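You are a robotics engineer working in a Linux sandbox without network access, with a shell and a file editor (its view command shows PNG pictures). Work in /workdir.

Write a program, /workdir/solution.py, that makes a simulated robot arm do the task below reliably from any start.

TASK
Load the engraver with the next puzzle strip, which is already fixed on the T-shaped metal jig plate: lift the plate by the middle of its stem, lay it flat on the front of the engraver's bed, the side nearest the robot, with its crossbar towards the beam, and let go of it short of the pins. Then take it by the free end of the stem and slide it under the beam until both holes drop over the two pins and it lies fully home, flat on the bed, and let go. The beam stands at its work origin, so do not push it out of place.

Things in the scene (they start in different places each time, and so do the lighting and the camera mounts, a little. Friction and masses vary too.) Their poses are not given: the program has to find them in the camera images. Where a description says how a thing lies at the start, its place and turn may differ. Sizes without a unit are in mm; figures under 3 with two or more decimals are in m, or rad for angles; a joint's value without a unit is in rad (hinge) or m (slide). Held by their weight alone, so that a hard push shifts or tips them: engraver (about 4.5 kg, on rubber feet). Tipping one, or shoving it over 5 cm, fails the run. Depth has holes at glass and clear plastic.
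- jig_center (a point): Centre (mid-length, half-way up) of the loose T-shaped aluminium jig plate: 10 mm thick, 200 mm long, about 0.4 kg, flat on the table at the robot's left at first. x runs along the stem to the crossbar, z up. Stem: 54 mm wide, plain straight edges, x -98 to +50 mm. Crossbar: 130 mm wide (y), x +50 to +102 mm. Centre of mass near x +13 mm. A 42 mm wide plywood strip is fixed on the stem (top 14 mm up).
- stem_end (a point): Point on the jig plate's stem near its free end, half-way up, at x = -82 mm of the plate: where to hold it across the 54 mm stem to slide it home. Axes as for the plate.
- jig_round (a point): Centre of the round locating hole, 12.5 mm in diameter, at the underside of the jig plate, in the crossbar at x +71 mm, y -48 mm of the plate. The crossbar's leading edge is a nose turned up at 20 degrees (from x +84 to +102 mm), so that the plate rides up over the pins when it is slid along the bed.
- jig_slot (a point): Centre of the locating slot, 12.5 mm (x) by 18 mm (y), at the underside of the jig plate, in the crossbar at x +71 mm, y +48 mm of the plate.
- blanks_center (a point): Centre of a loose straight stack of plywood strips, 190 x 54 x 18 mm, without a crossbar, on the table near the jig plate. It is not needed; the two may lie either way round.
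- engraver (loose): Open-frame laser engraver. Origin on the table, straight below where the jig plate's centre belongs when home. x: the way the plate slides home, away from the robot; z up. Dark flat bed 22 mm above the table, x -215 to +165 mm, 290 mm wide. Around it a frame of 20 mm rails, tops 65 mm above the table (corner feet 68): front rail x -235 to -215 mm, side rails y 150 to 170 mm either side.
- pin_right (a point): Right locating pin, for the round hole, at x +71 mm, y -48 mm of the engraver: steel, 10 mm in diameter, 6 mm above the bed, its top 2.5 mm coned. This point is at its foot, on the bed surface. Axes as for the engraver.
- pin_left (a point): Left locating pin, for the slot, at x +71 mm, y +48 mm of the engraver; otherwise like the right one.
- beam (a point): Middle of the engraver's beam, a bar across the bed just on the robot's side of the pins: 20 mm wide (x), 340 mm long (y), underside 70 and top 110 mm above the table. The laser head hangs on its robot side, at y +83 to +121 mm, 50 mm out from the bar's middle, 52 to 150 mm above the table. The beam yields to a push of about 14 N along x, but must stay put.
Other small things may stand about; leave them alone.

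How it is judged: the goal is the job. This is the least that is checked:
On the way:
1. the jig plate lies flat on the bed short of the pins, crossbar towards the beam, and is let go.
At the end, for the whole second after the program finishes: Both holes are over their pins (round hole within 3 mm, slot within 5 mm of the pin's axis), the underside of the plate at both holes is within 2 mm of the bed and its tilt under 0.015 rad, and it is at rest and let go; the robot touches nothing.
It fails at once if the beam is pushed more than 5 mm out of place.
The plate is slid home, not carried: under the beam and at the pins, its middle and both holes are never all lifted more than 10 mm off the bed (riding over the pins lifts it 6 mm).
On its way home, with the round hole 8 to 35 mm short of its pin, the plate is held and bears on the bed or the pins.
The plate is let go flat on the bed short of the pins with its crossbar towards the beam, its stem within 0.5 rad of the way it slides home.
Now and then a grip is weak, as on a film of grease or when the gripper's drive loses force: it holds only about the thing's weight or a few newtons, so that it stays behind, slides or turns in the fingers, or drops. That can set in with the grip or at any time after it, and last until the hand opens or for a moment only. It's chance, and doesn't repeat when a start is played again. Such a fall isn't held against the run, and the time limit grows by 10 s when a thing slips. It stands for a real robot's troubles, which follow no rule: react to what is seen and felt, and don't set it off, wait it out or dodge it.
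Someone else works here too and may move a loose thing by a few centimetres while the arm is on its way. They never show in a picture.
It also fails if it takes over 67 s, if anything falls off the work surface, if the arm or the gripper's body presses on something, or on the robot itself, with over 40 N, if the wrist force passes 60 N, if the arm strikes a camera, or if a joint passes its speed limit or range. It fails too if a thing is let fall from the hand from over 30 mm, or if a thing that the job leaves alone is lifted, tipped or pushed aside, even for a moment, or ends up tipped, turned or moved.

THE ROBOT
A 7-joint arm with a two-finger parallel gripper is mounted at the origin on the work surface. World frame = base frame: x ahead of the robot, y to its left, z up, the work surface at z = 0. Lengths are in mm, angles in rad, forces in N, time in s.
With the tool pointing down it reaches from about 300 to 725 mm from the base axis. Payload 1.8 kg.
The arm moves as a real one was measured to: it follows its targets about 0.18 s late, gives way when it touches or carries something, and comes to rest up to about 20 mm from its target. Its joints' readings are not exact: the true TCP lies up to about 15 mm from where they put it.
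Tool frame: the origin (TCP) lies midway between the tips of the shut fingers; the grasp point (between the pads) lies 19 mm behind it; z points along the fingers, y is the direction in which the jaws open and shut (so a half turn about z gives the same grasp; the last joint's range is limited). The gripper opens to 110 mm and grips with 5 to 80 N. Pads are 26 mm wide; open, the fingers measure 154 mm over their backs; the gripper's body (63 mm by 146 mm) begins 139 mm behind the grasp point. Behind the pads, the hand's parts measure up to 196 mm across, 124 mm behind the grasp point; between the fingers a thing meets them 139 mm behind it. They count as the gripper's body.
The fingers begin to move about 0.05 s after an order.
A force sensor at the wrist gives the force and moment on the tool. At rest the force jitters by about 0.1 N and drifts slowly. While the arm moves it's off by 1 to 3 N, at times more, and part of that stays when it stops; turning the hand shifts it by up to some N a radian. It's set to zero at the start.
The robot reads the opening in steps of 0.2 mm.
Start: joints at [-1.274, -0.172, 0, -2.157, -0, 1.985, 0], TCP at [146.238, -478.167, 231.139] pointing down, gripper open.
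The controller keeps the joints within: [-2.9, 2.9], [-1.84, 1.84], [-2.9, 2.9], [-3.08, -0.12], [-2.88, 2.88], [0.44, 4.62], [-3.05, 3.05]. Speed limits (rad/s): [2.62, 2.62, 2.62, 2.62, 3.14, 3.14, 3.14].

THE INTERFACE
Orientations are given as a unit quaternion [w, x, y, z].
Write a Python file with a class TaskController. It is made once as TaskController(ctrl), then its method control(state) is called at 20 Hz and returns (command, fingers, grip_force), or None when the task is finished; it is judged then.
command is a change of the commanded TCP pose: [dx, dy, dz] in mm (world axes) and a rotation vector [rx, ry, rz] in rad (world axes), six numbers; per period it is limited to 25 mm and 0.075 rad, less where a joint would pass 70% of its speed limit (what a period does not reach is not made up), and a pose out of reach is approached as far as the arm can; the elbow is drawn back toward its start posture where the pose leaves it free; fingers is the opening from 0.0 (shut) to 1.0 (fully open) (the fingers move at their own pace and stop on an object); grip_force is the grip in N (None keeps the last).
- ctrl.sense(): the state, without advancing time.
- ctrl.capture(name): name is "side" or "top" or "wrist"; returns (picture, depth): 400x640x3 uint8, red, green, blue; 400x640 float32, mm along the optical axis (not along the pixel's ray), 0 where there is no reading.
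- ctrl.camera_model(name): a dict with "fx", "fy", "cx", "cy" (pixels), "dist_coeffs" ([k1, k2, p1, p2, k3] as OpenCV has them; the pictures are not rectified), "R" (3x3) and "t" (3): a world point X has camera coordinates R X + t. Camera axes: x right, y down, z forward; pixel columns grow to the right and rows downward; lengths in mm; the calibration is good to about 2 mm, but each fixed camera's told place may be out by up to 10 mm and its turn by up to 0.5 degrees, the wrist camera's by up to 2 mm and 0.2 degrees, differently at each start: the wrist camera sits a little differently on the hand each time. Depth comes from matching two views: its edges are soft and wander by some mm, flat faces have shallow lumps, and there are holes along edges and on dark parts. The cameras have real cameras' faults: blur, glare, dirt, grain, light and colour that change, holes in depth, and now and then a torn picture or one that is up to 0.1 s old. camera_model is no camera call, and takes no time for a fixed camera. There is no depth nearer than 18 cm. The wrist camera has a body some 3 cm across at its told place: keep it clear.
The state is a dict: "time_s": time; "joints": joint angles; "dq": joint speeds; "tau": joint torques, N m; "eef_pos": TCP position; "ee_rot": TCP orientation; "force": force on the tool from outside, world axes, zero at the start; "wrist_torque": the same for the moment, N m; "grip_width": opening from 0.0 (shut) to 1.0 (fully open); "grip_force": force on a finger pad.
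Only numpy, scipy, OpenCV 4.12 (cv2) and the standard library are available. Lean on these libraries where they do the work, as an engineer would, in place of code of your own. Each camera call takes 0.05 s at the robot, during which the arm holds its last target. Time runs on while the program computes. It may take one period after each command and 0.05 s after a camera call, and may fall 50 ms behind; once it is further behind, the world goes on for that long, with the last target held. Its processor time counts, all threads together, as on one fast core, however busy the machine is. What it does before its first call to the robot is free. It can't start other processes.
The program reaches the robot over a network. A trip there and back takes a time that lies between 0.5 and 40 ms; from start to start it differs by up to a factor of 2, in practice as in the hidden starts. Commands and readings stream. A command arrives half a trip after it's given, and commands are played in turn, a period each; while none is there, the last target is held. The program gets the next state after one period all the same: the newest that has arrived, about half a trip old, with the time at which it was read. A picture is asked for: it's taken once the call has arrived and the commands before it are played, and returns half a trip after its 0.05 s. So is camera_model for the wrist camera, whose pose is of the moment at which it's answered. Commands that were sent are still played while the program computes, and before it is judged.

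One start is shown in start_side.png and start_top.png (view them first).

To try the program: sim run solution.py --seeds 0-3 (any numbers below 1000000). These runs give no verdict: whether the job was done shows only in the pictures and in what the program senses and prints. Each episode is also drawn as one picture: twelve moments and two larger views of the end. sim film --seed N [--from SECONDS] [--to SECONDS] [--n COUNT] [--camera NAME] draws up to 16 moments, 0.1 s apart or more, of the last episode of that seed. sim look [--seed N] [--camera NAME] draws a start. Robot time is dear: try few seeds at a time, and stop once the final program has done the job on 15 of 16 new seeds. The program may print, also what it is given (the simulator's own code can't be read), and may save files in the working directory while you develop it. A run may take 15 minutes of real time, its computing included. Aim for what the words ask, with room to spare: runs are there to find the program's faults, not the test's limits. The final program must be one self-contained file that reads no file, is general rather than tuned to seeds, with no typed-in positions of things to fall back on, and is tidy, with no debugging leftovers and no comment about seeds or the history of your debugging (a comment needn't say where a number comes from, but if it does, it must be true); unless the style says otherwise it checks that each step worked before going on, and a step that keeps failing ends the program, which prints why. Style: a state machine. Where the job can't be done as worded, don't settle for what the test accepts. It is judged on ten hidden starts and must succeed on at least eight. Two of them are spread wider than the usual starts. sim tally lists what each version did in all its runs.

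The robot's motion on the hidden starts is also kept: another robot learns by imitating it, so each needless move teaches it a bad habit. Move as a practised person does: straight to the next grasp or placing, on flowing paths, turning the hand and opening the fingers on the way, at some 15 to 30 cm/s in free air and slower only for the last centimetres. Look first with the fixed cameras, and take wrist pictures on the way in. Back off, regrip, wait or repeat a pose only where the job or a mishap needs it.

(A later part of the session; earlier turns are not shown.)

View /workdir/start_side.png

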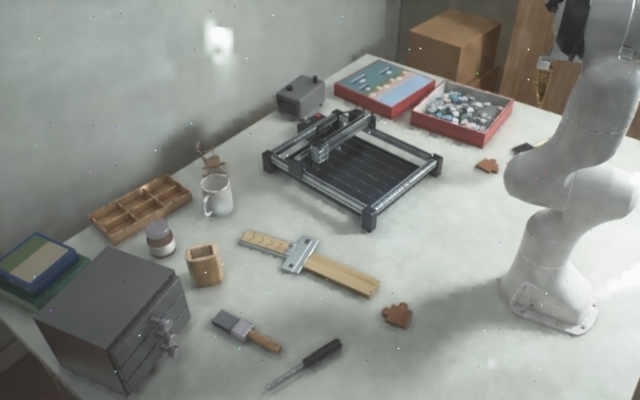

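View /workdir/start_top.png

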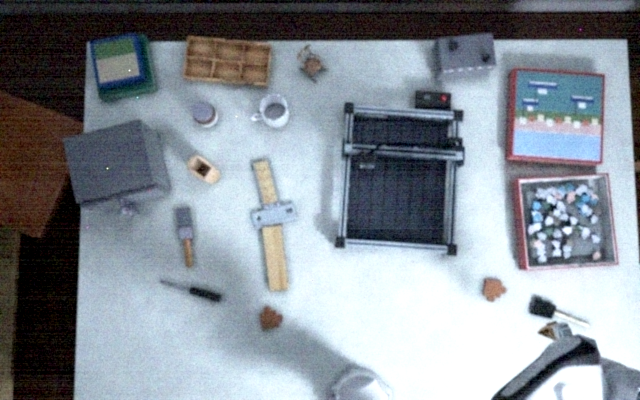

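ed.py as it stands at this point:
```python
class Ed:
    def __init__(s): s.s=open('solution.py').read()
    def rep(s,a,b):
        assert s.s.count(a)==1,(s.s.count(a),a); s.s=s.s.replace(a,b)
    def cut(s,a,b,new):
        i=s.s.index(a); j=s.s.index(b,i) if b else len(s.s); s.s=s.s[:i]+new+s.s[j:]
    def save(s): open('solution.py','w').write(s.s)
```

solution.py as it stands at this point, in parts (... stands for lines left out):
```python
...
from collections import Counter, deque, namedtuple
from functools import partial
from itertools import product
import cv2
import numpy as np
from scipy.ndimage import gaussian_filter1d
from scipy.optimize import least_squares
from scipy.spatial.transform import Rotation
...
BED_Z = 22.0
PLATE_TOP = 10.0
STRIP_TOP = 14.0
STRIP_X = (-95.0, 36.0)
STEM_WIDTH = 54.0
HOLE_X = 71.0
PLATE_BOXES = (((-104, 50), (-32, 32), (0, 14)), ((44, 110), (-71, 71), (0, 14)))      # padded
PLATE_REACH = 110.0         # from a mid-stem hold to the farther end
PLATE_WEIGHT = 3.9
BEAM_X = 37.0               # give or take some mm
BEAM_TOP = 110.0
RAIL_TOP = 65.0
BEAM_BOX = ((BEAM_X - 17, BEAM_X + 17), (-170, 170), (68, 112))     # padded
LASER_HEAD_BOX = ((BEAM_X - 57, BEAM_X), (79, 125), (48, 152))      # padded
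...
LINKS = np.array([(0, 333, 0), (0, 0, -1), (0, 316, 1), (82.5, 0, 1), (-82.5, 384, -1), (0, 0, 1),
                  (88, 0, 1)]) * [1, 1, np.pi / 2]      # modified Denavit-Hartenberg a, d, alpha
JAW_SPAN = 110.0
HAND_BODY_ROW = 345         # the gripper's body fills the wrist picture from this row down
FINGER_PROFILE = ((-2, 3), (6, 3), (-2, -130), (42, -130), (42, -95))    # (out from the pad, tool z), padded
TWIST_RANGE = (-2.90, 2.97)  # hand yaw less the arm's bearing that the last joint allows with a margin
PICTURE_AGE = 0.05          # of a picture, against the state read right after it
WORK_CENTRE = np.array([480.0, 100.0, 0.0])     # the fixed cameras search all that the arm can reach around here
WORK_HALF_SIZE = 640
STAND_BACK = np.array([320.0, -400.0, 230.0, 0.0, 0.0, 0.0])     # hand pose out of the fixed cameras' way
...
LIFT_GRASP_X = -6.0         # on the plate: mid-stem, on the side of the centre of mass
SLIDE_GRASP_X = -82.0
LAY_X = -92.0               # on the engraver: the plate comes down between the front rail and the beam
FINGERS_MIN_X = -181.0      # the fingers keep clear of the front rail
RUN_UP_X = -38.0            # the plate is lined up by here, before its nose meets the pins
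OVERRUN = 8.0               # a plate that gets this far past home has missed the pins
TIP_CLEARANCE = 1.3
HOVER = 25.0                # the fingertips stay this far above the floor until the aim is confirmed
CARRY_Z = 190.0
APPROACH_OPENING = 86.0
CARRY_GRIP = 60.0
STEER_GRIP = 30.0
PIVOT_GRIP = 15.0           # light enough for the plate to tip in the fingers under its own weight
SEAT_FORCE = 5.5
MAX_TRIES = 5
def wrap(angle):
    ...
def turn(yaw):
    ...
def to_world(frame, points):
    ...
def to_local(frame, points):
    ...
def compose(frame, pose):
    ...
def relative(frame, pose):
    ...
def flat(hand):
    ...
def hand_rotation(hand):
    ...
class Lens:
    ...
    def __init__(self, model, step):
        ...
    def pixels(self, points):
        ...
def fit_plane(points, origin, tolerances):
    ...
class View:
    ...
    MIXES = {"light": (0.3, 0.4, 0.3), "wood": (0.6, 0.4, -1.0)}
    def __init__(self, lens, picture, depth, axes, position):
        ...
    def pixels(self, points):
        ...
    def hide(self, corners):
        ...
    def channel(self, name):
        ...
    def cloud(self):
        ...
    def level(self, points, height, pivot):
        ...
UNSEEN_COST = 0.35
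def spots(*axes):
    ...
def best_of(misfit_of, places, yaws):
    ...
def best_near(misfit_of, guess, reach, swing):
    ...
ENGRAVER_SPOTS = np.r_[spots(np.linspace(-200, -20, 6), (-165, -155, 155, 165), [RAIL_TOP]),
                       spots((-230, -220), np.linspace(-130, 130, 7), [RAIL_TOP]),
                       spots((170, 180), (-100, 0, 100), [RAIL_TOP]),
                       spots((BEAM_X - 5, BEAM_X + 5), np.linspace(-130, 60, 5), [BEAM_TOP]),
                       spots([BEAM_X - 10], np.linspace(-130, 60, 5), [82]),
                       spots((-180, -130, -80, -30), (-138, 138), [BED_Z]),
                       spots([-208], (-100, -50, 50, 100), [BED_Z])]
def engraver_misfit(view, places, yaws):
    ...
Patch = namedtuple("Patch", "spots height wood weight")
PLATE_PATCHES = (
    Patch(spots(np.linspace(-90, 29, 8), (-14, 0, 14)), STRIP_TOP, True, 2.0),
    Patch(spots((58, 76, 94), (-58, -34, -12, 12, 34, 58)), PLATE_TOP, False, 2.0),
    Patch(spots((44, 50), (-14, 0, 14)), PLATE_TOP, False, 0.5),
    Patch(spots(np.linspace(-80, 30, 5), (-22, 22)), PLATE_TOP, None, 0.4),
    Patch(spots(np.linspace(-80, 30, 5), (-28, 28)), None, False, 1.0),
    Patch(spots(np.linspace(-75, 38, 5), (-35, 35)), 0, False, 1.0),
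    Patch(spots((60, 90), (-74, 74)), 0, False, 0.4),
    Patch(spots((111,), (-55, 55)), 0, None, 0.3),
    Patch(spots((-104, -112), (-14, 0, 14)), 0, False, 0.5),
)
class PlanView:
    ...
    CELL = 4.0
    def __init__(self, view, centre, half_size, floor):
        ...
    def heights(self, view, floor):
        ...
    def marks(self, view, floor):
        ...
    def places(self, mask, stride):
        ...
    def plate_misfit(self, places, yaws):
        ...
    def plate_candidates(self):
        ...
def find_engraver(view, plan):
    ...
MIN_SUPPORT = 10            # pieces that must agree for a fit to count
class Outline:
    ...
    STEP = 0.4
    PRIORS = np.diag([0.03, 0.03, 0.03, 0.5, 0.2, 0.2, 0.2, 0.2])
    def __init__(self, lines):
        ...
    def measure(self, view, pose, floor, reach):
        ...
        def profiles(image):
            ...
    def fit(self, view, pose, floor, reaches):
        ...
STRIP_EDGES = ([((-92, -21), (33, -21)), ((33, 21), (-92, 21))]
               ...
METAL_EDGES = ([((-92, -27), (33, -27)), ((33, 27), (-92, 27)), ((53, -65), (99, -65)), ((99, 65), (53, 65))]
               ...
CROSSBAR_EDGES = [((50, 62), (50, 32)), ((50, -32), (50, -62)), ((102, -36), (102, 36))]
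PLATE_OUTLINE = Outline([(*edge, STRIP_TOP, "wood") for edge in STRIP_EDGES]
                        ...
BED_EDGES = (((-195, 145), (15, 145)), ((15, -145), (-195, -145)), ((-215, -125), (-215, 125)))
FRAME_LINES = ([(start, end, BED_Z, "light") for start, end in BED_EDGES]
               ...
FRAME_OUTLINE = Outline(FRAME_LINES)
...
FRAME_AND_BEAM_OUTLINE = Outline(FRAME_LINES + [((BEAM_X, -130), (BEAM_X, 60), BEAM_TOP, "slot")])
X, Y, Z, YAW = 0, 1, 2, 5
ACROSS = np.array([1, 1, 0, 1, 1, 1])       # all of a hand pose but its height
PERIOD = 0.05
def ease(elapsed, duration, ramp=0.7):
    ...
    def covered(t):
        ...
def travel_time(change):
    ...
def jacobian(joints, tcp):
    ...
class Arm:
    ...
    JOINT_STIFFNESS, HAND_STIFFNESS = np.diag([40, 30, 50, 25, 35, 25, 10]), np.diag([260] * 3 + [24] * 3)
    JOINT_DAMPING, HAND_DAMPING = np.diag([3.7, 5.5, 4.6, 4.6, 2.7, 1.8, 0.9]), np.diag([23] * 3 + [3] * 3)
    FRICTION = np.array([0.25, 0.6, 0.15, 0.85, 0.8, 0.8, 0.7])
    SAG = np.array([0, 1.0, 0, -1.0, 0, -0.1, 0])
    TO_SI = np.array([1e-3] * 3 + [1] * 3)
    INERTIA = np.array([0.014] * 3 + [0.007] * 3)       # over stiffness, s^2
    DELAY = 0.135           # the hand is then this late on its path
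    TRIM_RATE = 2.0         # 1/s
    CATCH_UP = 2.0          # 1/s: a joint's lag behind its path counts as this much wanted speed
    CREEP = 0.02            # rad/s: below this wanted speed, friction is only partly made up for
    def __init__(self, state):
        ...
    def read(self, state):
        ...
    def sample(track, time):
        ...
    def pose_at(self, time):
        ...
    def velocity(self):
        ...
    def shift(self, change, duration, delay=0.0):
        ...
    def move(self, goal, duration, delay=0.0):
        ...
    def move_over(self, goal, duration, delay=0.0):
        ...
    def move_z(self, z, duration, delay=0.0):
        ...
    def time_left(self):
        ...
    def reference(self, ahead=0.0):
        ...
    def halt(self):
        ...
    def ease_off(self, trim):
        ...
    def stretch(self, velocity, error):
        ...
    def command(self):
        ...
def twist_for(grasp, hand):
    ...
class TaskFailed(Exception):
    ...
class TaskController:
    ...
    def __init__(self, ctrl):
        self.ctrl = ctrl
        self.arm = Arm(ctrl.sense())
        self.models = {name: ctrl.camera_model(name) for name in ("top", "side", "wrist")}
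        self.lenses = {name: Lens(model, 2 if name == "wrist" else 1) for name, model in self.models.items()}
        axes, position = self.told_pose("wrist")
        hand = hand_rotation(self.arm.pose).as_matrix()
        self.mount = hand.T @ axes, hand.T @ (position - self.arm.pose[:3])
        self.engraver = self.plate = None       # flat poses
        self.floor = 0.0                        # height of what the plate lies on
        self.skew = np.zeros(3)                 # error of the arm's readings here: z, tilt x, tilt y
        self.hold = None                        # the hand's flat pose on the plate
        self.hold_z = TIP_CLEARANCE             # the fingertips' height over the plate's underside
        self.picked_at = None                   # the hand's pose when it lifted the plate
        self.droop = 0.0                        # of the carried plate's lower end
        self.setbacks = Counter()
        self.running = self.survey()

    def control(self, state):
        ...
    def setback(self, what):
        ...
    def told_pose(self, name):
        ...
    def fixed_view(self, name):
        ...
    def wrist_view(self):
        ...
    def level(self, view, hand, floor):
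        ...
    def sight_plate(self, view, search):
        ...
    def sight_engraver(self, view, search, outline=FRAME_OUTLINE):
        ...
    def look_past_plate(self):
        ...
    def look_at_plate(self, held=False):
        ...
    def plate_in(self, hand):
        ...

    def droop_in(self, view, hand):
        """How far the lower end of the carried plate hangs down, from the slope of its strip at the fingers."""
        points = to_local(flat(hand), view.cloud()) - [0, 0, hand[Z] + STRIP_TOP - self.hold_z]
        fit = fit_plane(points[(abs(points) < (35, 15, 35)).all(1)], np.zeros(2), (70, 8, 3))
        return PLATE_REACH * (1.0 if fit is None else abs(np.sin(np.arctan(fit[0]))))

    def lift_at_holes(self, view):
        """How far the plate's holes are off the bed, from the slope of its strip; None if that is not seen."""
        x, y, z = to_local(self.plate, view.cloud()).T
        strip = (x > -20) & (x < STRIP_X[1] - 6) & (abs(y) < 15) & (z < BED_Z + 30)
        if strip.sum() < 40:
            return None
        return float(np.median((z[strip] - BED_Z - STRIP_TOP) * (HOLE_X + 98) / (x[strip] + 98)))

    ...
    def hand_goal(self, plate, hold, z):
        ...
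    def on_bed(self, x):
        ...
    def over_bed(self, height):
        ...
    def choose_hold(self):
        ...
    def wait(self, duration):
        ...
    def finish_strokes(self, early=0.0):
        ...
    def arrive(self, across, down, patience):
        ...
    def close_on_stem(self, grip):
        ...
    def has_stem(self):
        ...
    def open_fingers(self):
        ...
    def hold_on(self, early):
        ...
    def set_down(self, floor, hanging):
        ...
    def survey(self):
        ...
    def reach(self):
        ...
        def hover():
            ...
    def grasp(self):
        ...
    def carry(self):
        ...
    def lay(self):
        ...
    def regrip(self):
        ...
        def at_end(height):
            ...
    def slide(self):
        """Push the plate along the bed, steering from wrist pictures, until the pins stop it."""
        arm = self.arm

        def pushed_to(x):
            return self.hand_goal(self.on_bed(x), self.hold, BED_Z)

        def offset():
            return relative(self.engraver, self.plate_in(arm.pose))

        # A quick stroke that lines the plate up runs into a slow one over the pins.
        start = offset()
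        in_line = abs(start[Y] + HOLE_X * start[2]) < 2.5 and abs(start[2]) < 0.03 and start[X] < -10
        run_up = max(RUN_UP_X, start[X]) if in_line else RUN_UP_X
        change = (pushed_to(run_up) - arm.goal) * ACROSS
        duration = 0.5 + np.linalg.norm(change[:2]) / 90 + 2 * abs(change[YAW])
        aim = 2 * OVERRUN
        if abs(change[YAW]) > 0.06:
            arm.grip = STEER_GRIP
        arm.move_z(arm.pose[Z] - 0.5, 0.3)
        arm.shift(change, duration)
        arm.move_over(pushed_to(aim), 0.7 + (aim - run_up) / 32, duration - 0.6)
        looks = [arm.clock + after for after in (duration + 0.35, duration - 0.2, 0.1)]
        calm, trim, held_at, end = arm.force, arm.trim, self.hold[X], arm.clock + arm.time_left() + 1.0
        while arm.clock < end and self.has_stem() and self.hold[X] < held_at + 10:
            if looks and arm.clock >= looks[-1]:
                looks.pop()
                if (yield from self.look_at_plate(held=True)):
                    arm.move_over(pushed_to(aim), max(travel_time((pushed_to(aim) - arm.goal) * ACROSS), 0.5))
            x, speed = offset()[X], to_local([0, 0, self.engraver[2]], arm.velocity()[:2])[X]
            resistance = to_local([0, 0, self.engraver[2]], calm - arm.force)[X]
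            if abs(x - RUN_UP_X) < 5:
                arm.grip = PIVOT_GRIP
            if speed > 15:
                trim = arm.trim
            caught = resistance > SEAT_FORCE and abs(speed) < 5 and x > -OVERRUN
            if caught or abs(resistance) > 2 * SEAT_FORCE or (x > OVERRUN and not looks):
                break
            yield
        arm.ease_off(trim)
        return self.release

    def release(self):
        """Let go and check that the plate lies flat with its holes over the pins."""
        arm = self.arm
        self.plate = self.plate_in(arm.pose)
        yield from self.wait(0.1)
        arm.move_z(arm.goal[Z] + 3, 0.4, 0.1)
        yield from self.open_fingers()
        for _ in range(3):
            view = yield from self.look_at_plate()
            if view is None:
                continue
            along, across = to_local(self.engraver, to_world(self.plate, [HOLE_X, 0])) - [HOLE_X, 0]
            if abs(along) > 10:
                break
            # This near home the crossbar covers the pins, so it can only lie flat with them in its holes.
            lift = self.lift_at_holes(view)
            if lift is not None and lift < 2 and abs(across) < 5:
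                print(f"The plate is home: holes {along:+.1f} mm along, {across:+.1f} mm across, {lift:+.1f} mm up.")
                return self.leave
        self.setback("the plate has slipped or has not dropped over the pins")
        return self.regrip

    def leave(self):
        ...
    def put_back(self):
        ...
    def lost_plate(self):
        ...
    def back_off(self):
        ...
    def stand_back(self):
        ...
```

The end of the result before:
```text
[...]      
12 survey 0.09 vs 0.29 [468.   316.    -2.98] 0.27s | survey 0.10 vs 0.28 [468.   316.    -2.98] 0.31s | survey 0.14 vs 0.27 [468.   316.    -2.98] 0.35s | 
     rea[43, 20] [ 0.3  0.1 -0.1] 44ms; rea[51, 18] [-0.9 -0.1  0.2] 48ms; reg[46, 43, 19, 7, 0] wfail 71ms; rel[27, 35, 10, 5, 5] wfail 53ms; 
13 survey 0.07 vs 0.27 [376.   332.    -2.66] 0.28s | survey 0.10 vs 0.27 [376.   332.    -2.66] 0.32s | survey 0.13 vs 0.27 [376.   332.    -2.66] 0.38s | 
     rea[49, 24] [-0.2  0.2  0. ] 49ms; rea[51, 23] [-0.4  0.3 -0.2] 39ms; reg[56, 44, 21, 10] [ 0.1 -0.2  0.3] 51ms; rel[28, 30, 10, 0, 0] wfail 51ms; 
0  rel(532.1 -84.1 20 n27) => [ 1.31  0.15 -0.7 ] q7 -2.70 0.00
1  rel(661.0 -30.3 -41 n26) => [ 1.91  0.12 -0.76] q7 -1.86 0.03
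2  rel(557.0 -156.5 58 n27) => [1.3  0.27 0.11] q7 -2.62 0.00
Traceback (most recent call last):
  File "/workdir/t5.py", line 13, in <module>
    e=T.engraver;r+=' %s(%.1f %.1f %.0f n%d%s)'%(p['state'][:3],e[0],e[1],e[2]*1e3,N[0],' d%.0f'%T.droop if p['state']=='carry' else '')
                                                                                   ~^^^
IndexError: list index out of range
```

```bash
cd /workdir; python3 - <<'E'
from ed import Ed
e=Ed()
e.cut("        fit = fit_plane(points[(abs(points)","    def lift_at_holes",'''        for length in (35, 90):
            fit = fit_plane(points[(abs(points) < (length, 15, length)).all(1)], np.zeros(2), (2 * length, 8, 4))
            if fit is not None:
                return PLATE_REACH * abs(np.sin(np.arctan(fit[0])))
        return PLATE_REACH

''')
e.rep("        self.setbacks = Counter()","        self.caught = False                     # the pins were felt to stop the plate\n        self.setbacks = Counter()")
e.rep("            caught = resistance","            self.caught = resistance")
e.rep("if caught or","if self.caught or")
e.rep("        aim = 2 * OVERRUN\n","        aim, self.caught = 2 * OVERRUN, False\n")
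e.cut("            if abs(along) > 10:\n","    def leave",'''            if abs(along) > 10 or abs(across) > 5:
                break
            # This near home the crossbar covers the pins, so it can only lie flat with them in its holes.
            lift = self.lift_at_holes(view)
            if lift is not None and lift < 2:
                print(f"The plate is home: holes {along:+.1f} mm along, {across:+.1f} mm across, {lift:+.1f} mm up.")
                return self.leave
            if lift is None and self.caught:
                print("The plate is home: it is seen in place and the pins were felt, though its height is not seen.")
                return self.leave
        self.setback("the plate has slipped or has not dropped over the pins")
        return self.regrip

''')
e.save()
E
awk 'length>120' solution.py; sed -n '62,/^class TaskFailed/p' solution.py | grep -n -i -E "groove|seed|debug"; sim run solution.py --seeds 100-107
```

```text
seed 100: ran (17.46 s, 0.14 s of it while the program computed)
  peaks (forces smoothed over 0.04 s; joint_speed as a share of its limit): {'wrist_N': 9.93, 'joint_speed': 0.37}
  printed:
    The plate is home: holes +0.8 mm along, -0.8 mm across, -0.3 mm up.
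seed 101: ran (18.73 s, 0.17 s of it while the program computed)
  peaks (forces smoothed over 0.04 s; joint_speed as a share of its limit): {'wrist_N': 9.24, 'joint_speed': 0.38}
  printed:
    The plate is home: holes +1.7 mm along, -0.4 mm across, -0.2 mm up.
seed 102: ran (17.65 s, 0.12 s of it while the program computed)
  peaks (forces smoothed over 0.04 s; joint_speed as a share of its limit): {'wrist_N': 9.46, 'joint_speed': 0.36}; upsets: ['jig was moved 26 mm at 3.5 s']
  printed:
    The plate is home: holes +0.1 mm along, +0.3 mm across, -0.1 mm up.
seed 103: ran (17.45 s, 0.08 s of it while the program computed)
  peaks (forces smoothed over 0.04 s; joint_speed as a share of its limit): {'wrist_N': 9.2, 'joint_speed': 0.32}; upsets: ['jig was moved 18 mm at 3.4 s']
  printed:
    The plate is home: holes +1.2 mm along, +0.6 mm across, -0.1 mm up.
seed 104: ran (18.47 s, 0.09 s of it while the program computed)
  peaks (forces smoothed over 0.04 s; joint_speed as a share of its limit): {'wrist_N': 6.61, 'joint_speed': 0.34}
  printed:
    The plate is home: holes +1.0 mm along, -0.1 mm across, -0.1 mm up.
seed 105: ran (18.82 s, 0.12 s of it while the program computed)
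  peaks (forces smoothed over 0.04 s; joint_speed as a share of its limit): {'wrist_N': 9.61, 'joint_speed': 0.33}; upsets: ['jig was moved 29 mm at 3.9 s']
  printed:
    The plate is home: holes +0.8 mm along, +0.0 mm across, -0.2 mm up.
seed 106: ran (21.52 s, 0.23 s of it while the program computed)
  peaks (forces smoothed over 0.04 s; joint_speed as a share of its limit): {'wrist_N': 9.51, 'joint_speed': 0.37}
  printed:
    5.9 s: the plate slipped from the fingers; trying again.
    The plate is home: holes +0.5 mm along, +0.4 mm across, -0.1 mm up.
seed 107: ran (16.99 s, 0.15 s of it while the program computed)
  peaks (forces smoothed over 0.04 s; joint_speed as a share of its limit): {'wrist_N': 9.89, 'joint_speed': 0.29}
  printed:
    The plate is home: holes +0.1 mm along, +0.1 mm across, -0.2 mm up.
seed 100 drawn, picture: /workdir/pics/film_44_100.png
seed 101 drawn, picture: /workdir/pics/film_44_101.png
seed 102 drawn, picture: /workdir/pics/film_44_102.png
seed 103 drawn, picture: /workdir/pics/film_44_103.png
seed 104 drawn, picture: /workdir/pics/film_44_104.png
seed 105 drawn, picture: /workdir/pics/film_44_105.png
seed 106 drawn, picture: /workdir/pics/film_44_106.png
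seed 107 drawn, picture: /workdir/pics/film_44_107.png
8 run
```

```bash
cd /workdir; sim run solution.py --seeds 108-115; python3 - <<'E'
import cv2,glob,numpy as np
I=[cv2.imread(sorted(glob.glob(f'pics/film_*_{s}.png'))[-1])[675:] for s in range(100,116)]
I=[cv2.resize(i,(660,248),interpolation=3) for i in I]+[np.zeros((248,660,3),'u1')]*2
cv2.imwrite('m.png',np.vstack([np.hstack(I[i:i+3]) for i in range(0,18,3)]))
E
```

View /workdir/m.png

```text
seed 108: ran (17.57 s, 0.12 s of it while the program computed)
  peaks (forces smoothed over 0.04 s; joint_speed as a share of its limit): {'wrist_N': 10.76, 'joint_speed': 0.37}; upsets: ['jig was moved 27 mm at 3.4 s']
  printed:
    The plate is home: holes +1.8 mm along, +0.6 mm across, -0.1 mm up.
seed 109: ran (22.22 s, 0.33 s of it while the program computed)
  peaks (forces smoothed over 0.04 s; joint_speed as a share of its limit): {'wrist_N': 9.3, 'joint_speed': 0.36}
  printed:
    6.3 s: the plate slipped from the fingers; trying again.
    The plate is home: holes +0.9 mm along, +0.3 mm across, -0.1 mm up.
seed 110: ran (16.93 s, 0.13 s of it while the program computed)
  peaks (forces smoothed over 0.04 s; joint_speed as a share of its limit): {'wrist_N': 9.71, 'joint_speed': 0.29}
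  printed:
    The plate is home: holes +0.6 mm along, -0.4 mm across, -0.2 mm up.
seed 111: ran (17.02 s, 0.11 s of it while the program computed)
  peaks (forces smoothed over 0.04 s; joint_speed as a share of its limit): {'wrist_N': 10.08, 'joint_speed': 0.26}
  printed:
    The plate is home: holes +1.4 mm along, +0.9 mm across, -0.1 mm up.
seed 112: ran (17.6 s, 0.08 s of it while the program computed)
  peaks (forces smoothed over 0.04 s; joint_speed as a share of its limit): {'wrist_N': 10.19, 'joint_speed': 0.36}
  printed:
    The plate is home: holes +1.1 mm along, +0.5 mm across, -0.1 mm up.
seed 113: ran (17.51 s, 0.16 s of it while the program computed)
  peaks (forces smoothed over 0.04 s; joint_speed as a share of its limit): {'wrist_N': 9.48, 'joint_speed': 0.34}
  printed:
    The plate is home: holes +0.7 mm along, +0.1 mm across, +0.0 mm up.
seed 114: ran (17.03 s, 0.24 s of it while the program computed)
  peaks (forces smoothed over 0.04 s; joint_speed as a share of its limit): {'wrist_N': 9.67, 'joint_speed': 0.29}
  printed:
    The plate is home: holes +1.2 mm along, -0.2 mm across, -0.2 mm up.
seed 115: ran (17.32 s, 0.28 s of it while the program computed)
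  peaks (forces smoothed over 0.04 s; joint_speed as a share of its limit): {'wrist_N': 9.51, 'joint_speed': 0.27}
  printed:
    The plate is home: holes +1.3 mm along, +0.3 mm across, -0.1 mm up.
seed 108 drawn, picture: /workdir/pics/film_52_108.png
seed 109 drawn, picture: /workdir/pics/film_52_109.png
seed 110 drawn, picture: /workdir/pics/film_52_110.png
seed 111 drawn, picture: /workdir/pics/film_52_111.png
seed 112 drawn, picture: /workdir/pics/film_52_112.png
seed 113 drawn, picture: /workdir/pics/film_52_113.png
seed 114 drawn, picture: /workdir/pics/film_52_114.png
seed 115 drawn, picture: /workdir/pics/film_52_115.png
8 run
```

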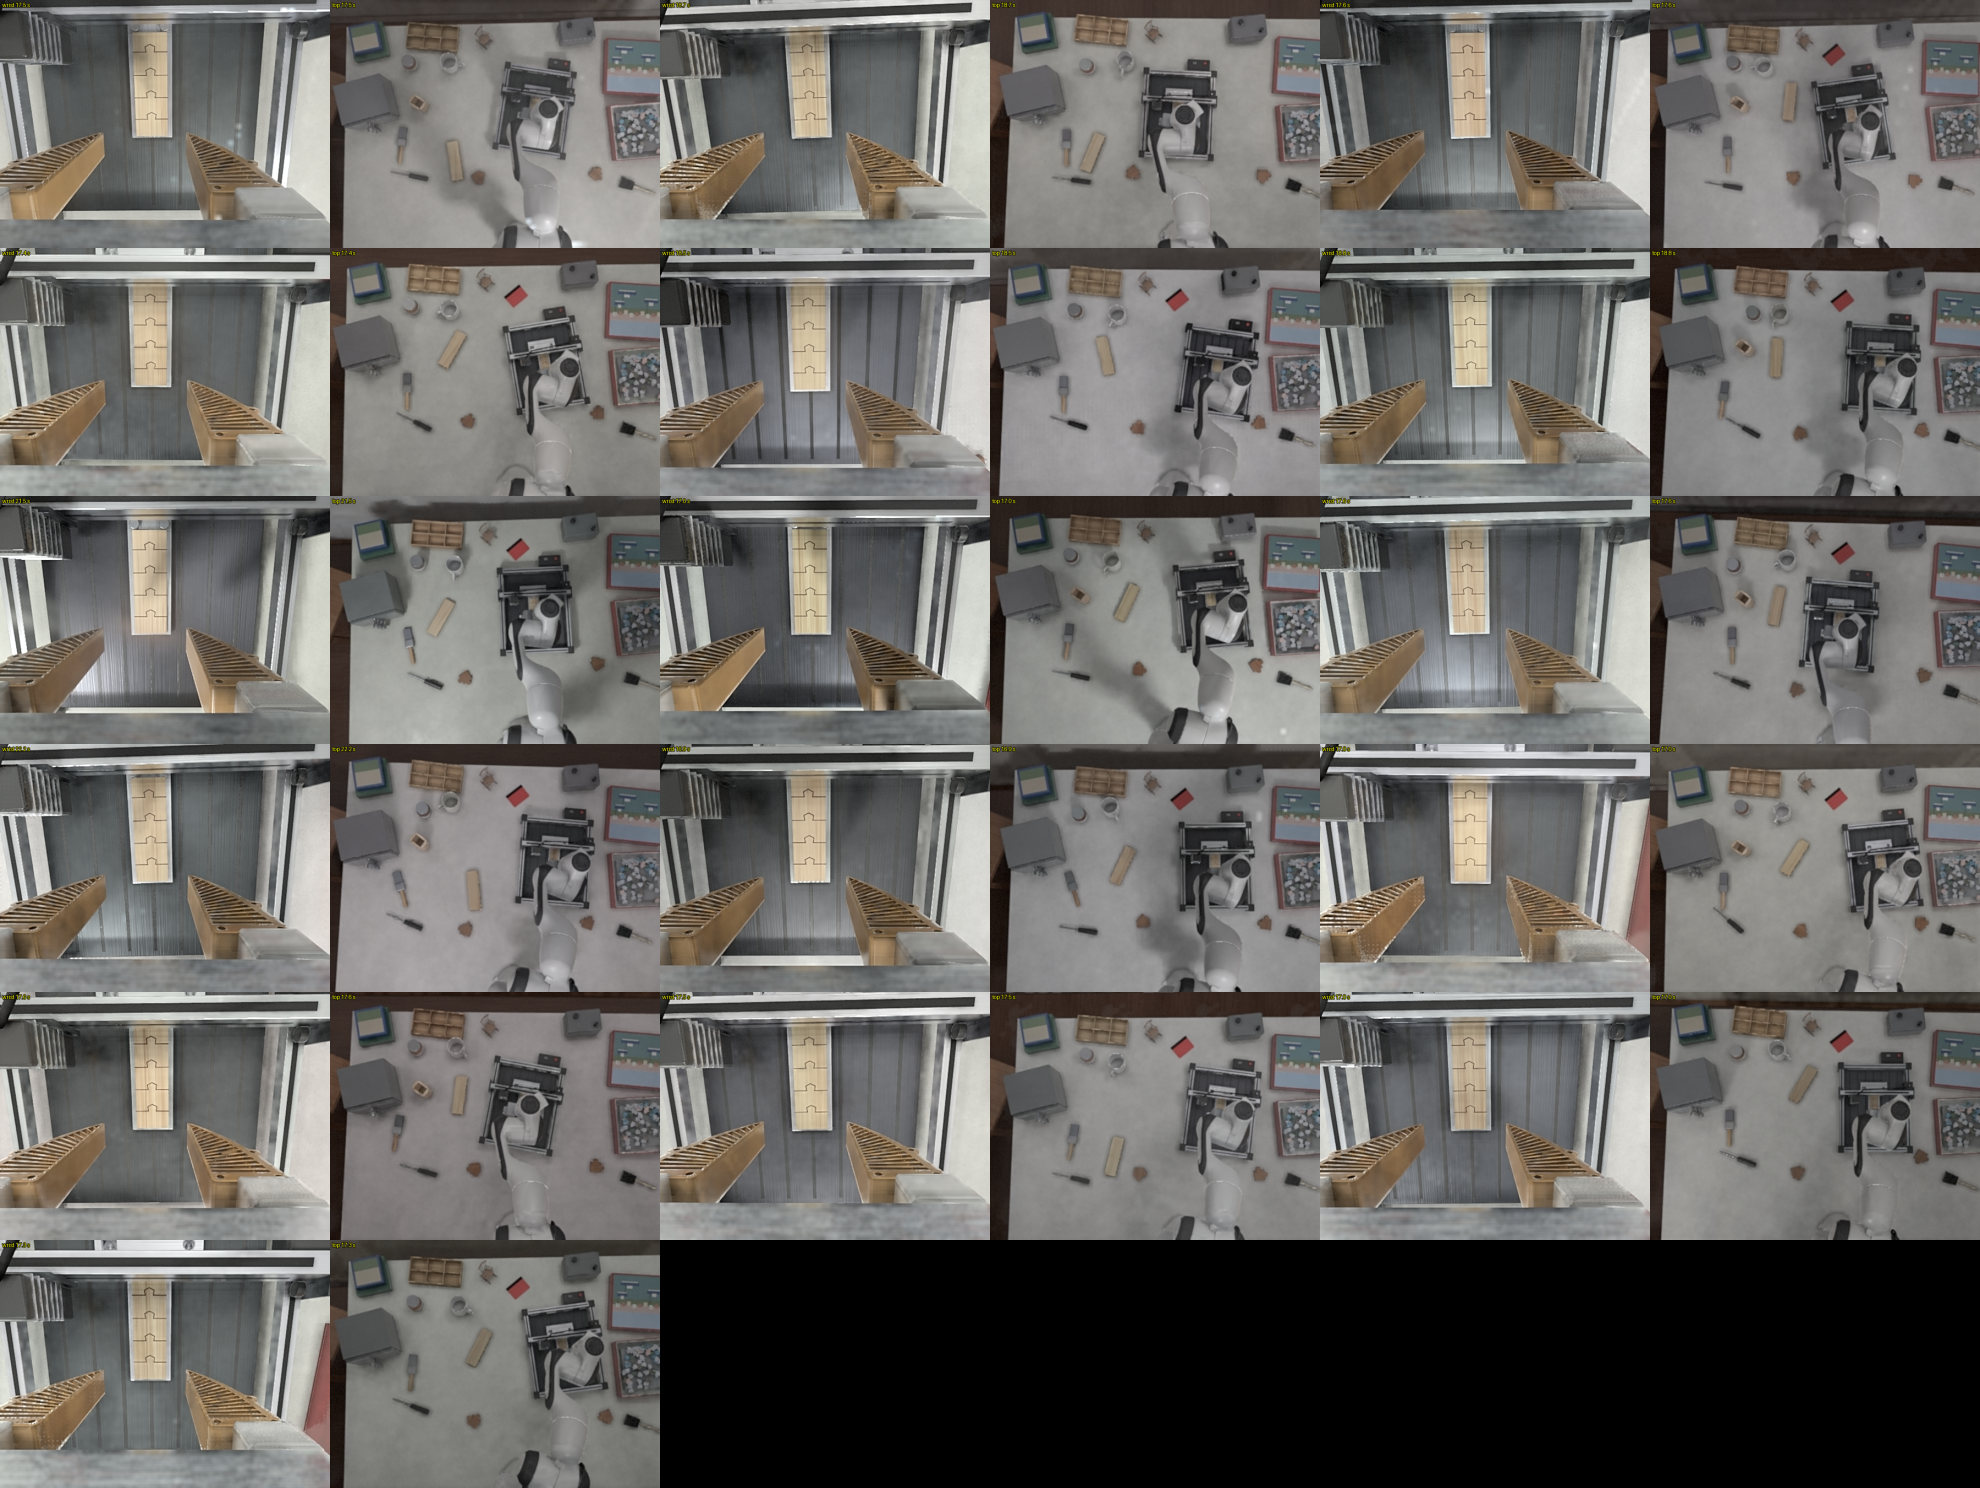

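```bash
cd /workdir; sim tally; mkdir -p scratch; for f in *.py *.txt *.sh *.npy m.png m2.png data; do [ "$f" = solution.py ] || mv "$f" scratch/; done; rm -rf __pycache__; ls; wc -l solution.py; grep -nE "^(import|from)|open\(" solution.py
```

```text
version 1, probe0.py: 6 runs, on seeds 0-5; peak wrist force 0 N, highest fall 0 mm, largest shift of a thing to be left alone 0 mm
version 2, probe1.py: 3 runs, on seeds 0-2; peak wrist force 15 N, highest fall 0 mm, largest shift of a thing to be left alone 0 mm
version 3, dev.py: 1 runs, on seeds 0; peak wrist force 16 N, highest fall 0 mm, largest shift of a thing to be left alone 4 mm
version 4, dev.py: 3 runs, on seeds 0-2; peak wrist force 11 N, highest fall 0 mm, largest shift of a thing to be left alone 1 mm
version 5, dev.py: 8 runs, on seeds 3-10; peak wrist force 18 N, highest fall 0 mm, largest shift of a thing to be left alone 0 mm
version 6, dev.py: 4 runs, on seeds 3-4,8-9; peak wrist force 11 N, highest fall 126 mm, largest shift of a thing to be left alone 0 mm
version 7, dev.py: 4 runs, on seeds 3-4,8-9; peak wrist force 12 N, highest fall 125 mm, largest shift of a thing to be left alone 42 mm
version 8, dev.py: 4 runs, on seeds 4-5,8-9; peak wrist force 12 N, highest fall 88 mm, largest shift of a thing to be left alone 33 mm
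version 9, dev.py: 3 runs, on seeds 11-13; peak wrist force 11 N, highest fall 0 mm, largest shift of a thing to be left alone 0 mm
version 10, solution.py as it stands: 16 runs, on seeds 100-115; peak wrist force 11 N, highest fall 0 mm, largest shift of a thing to be left alone 1 mm
pics
scratch
solution.py
start_side.png
start_top.png
1132 solution.py
6:from collections import Counter, deque, namedtuple
7:from functools import partial
8:from itertools import product
10:import cv2
11:import numpy as np
12:from scipy.ndimage import gaussian_filter1d
13:from scipy.optimize import least_squares
14:from scipy.spatial.transform import Rotation
```

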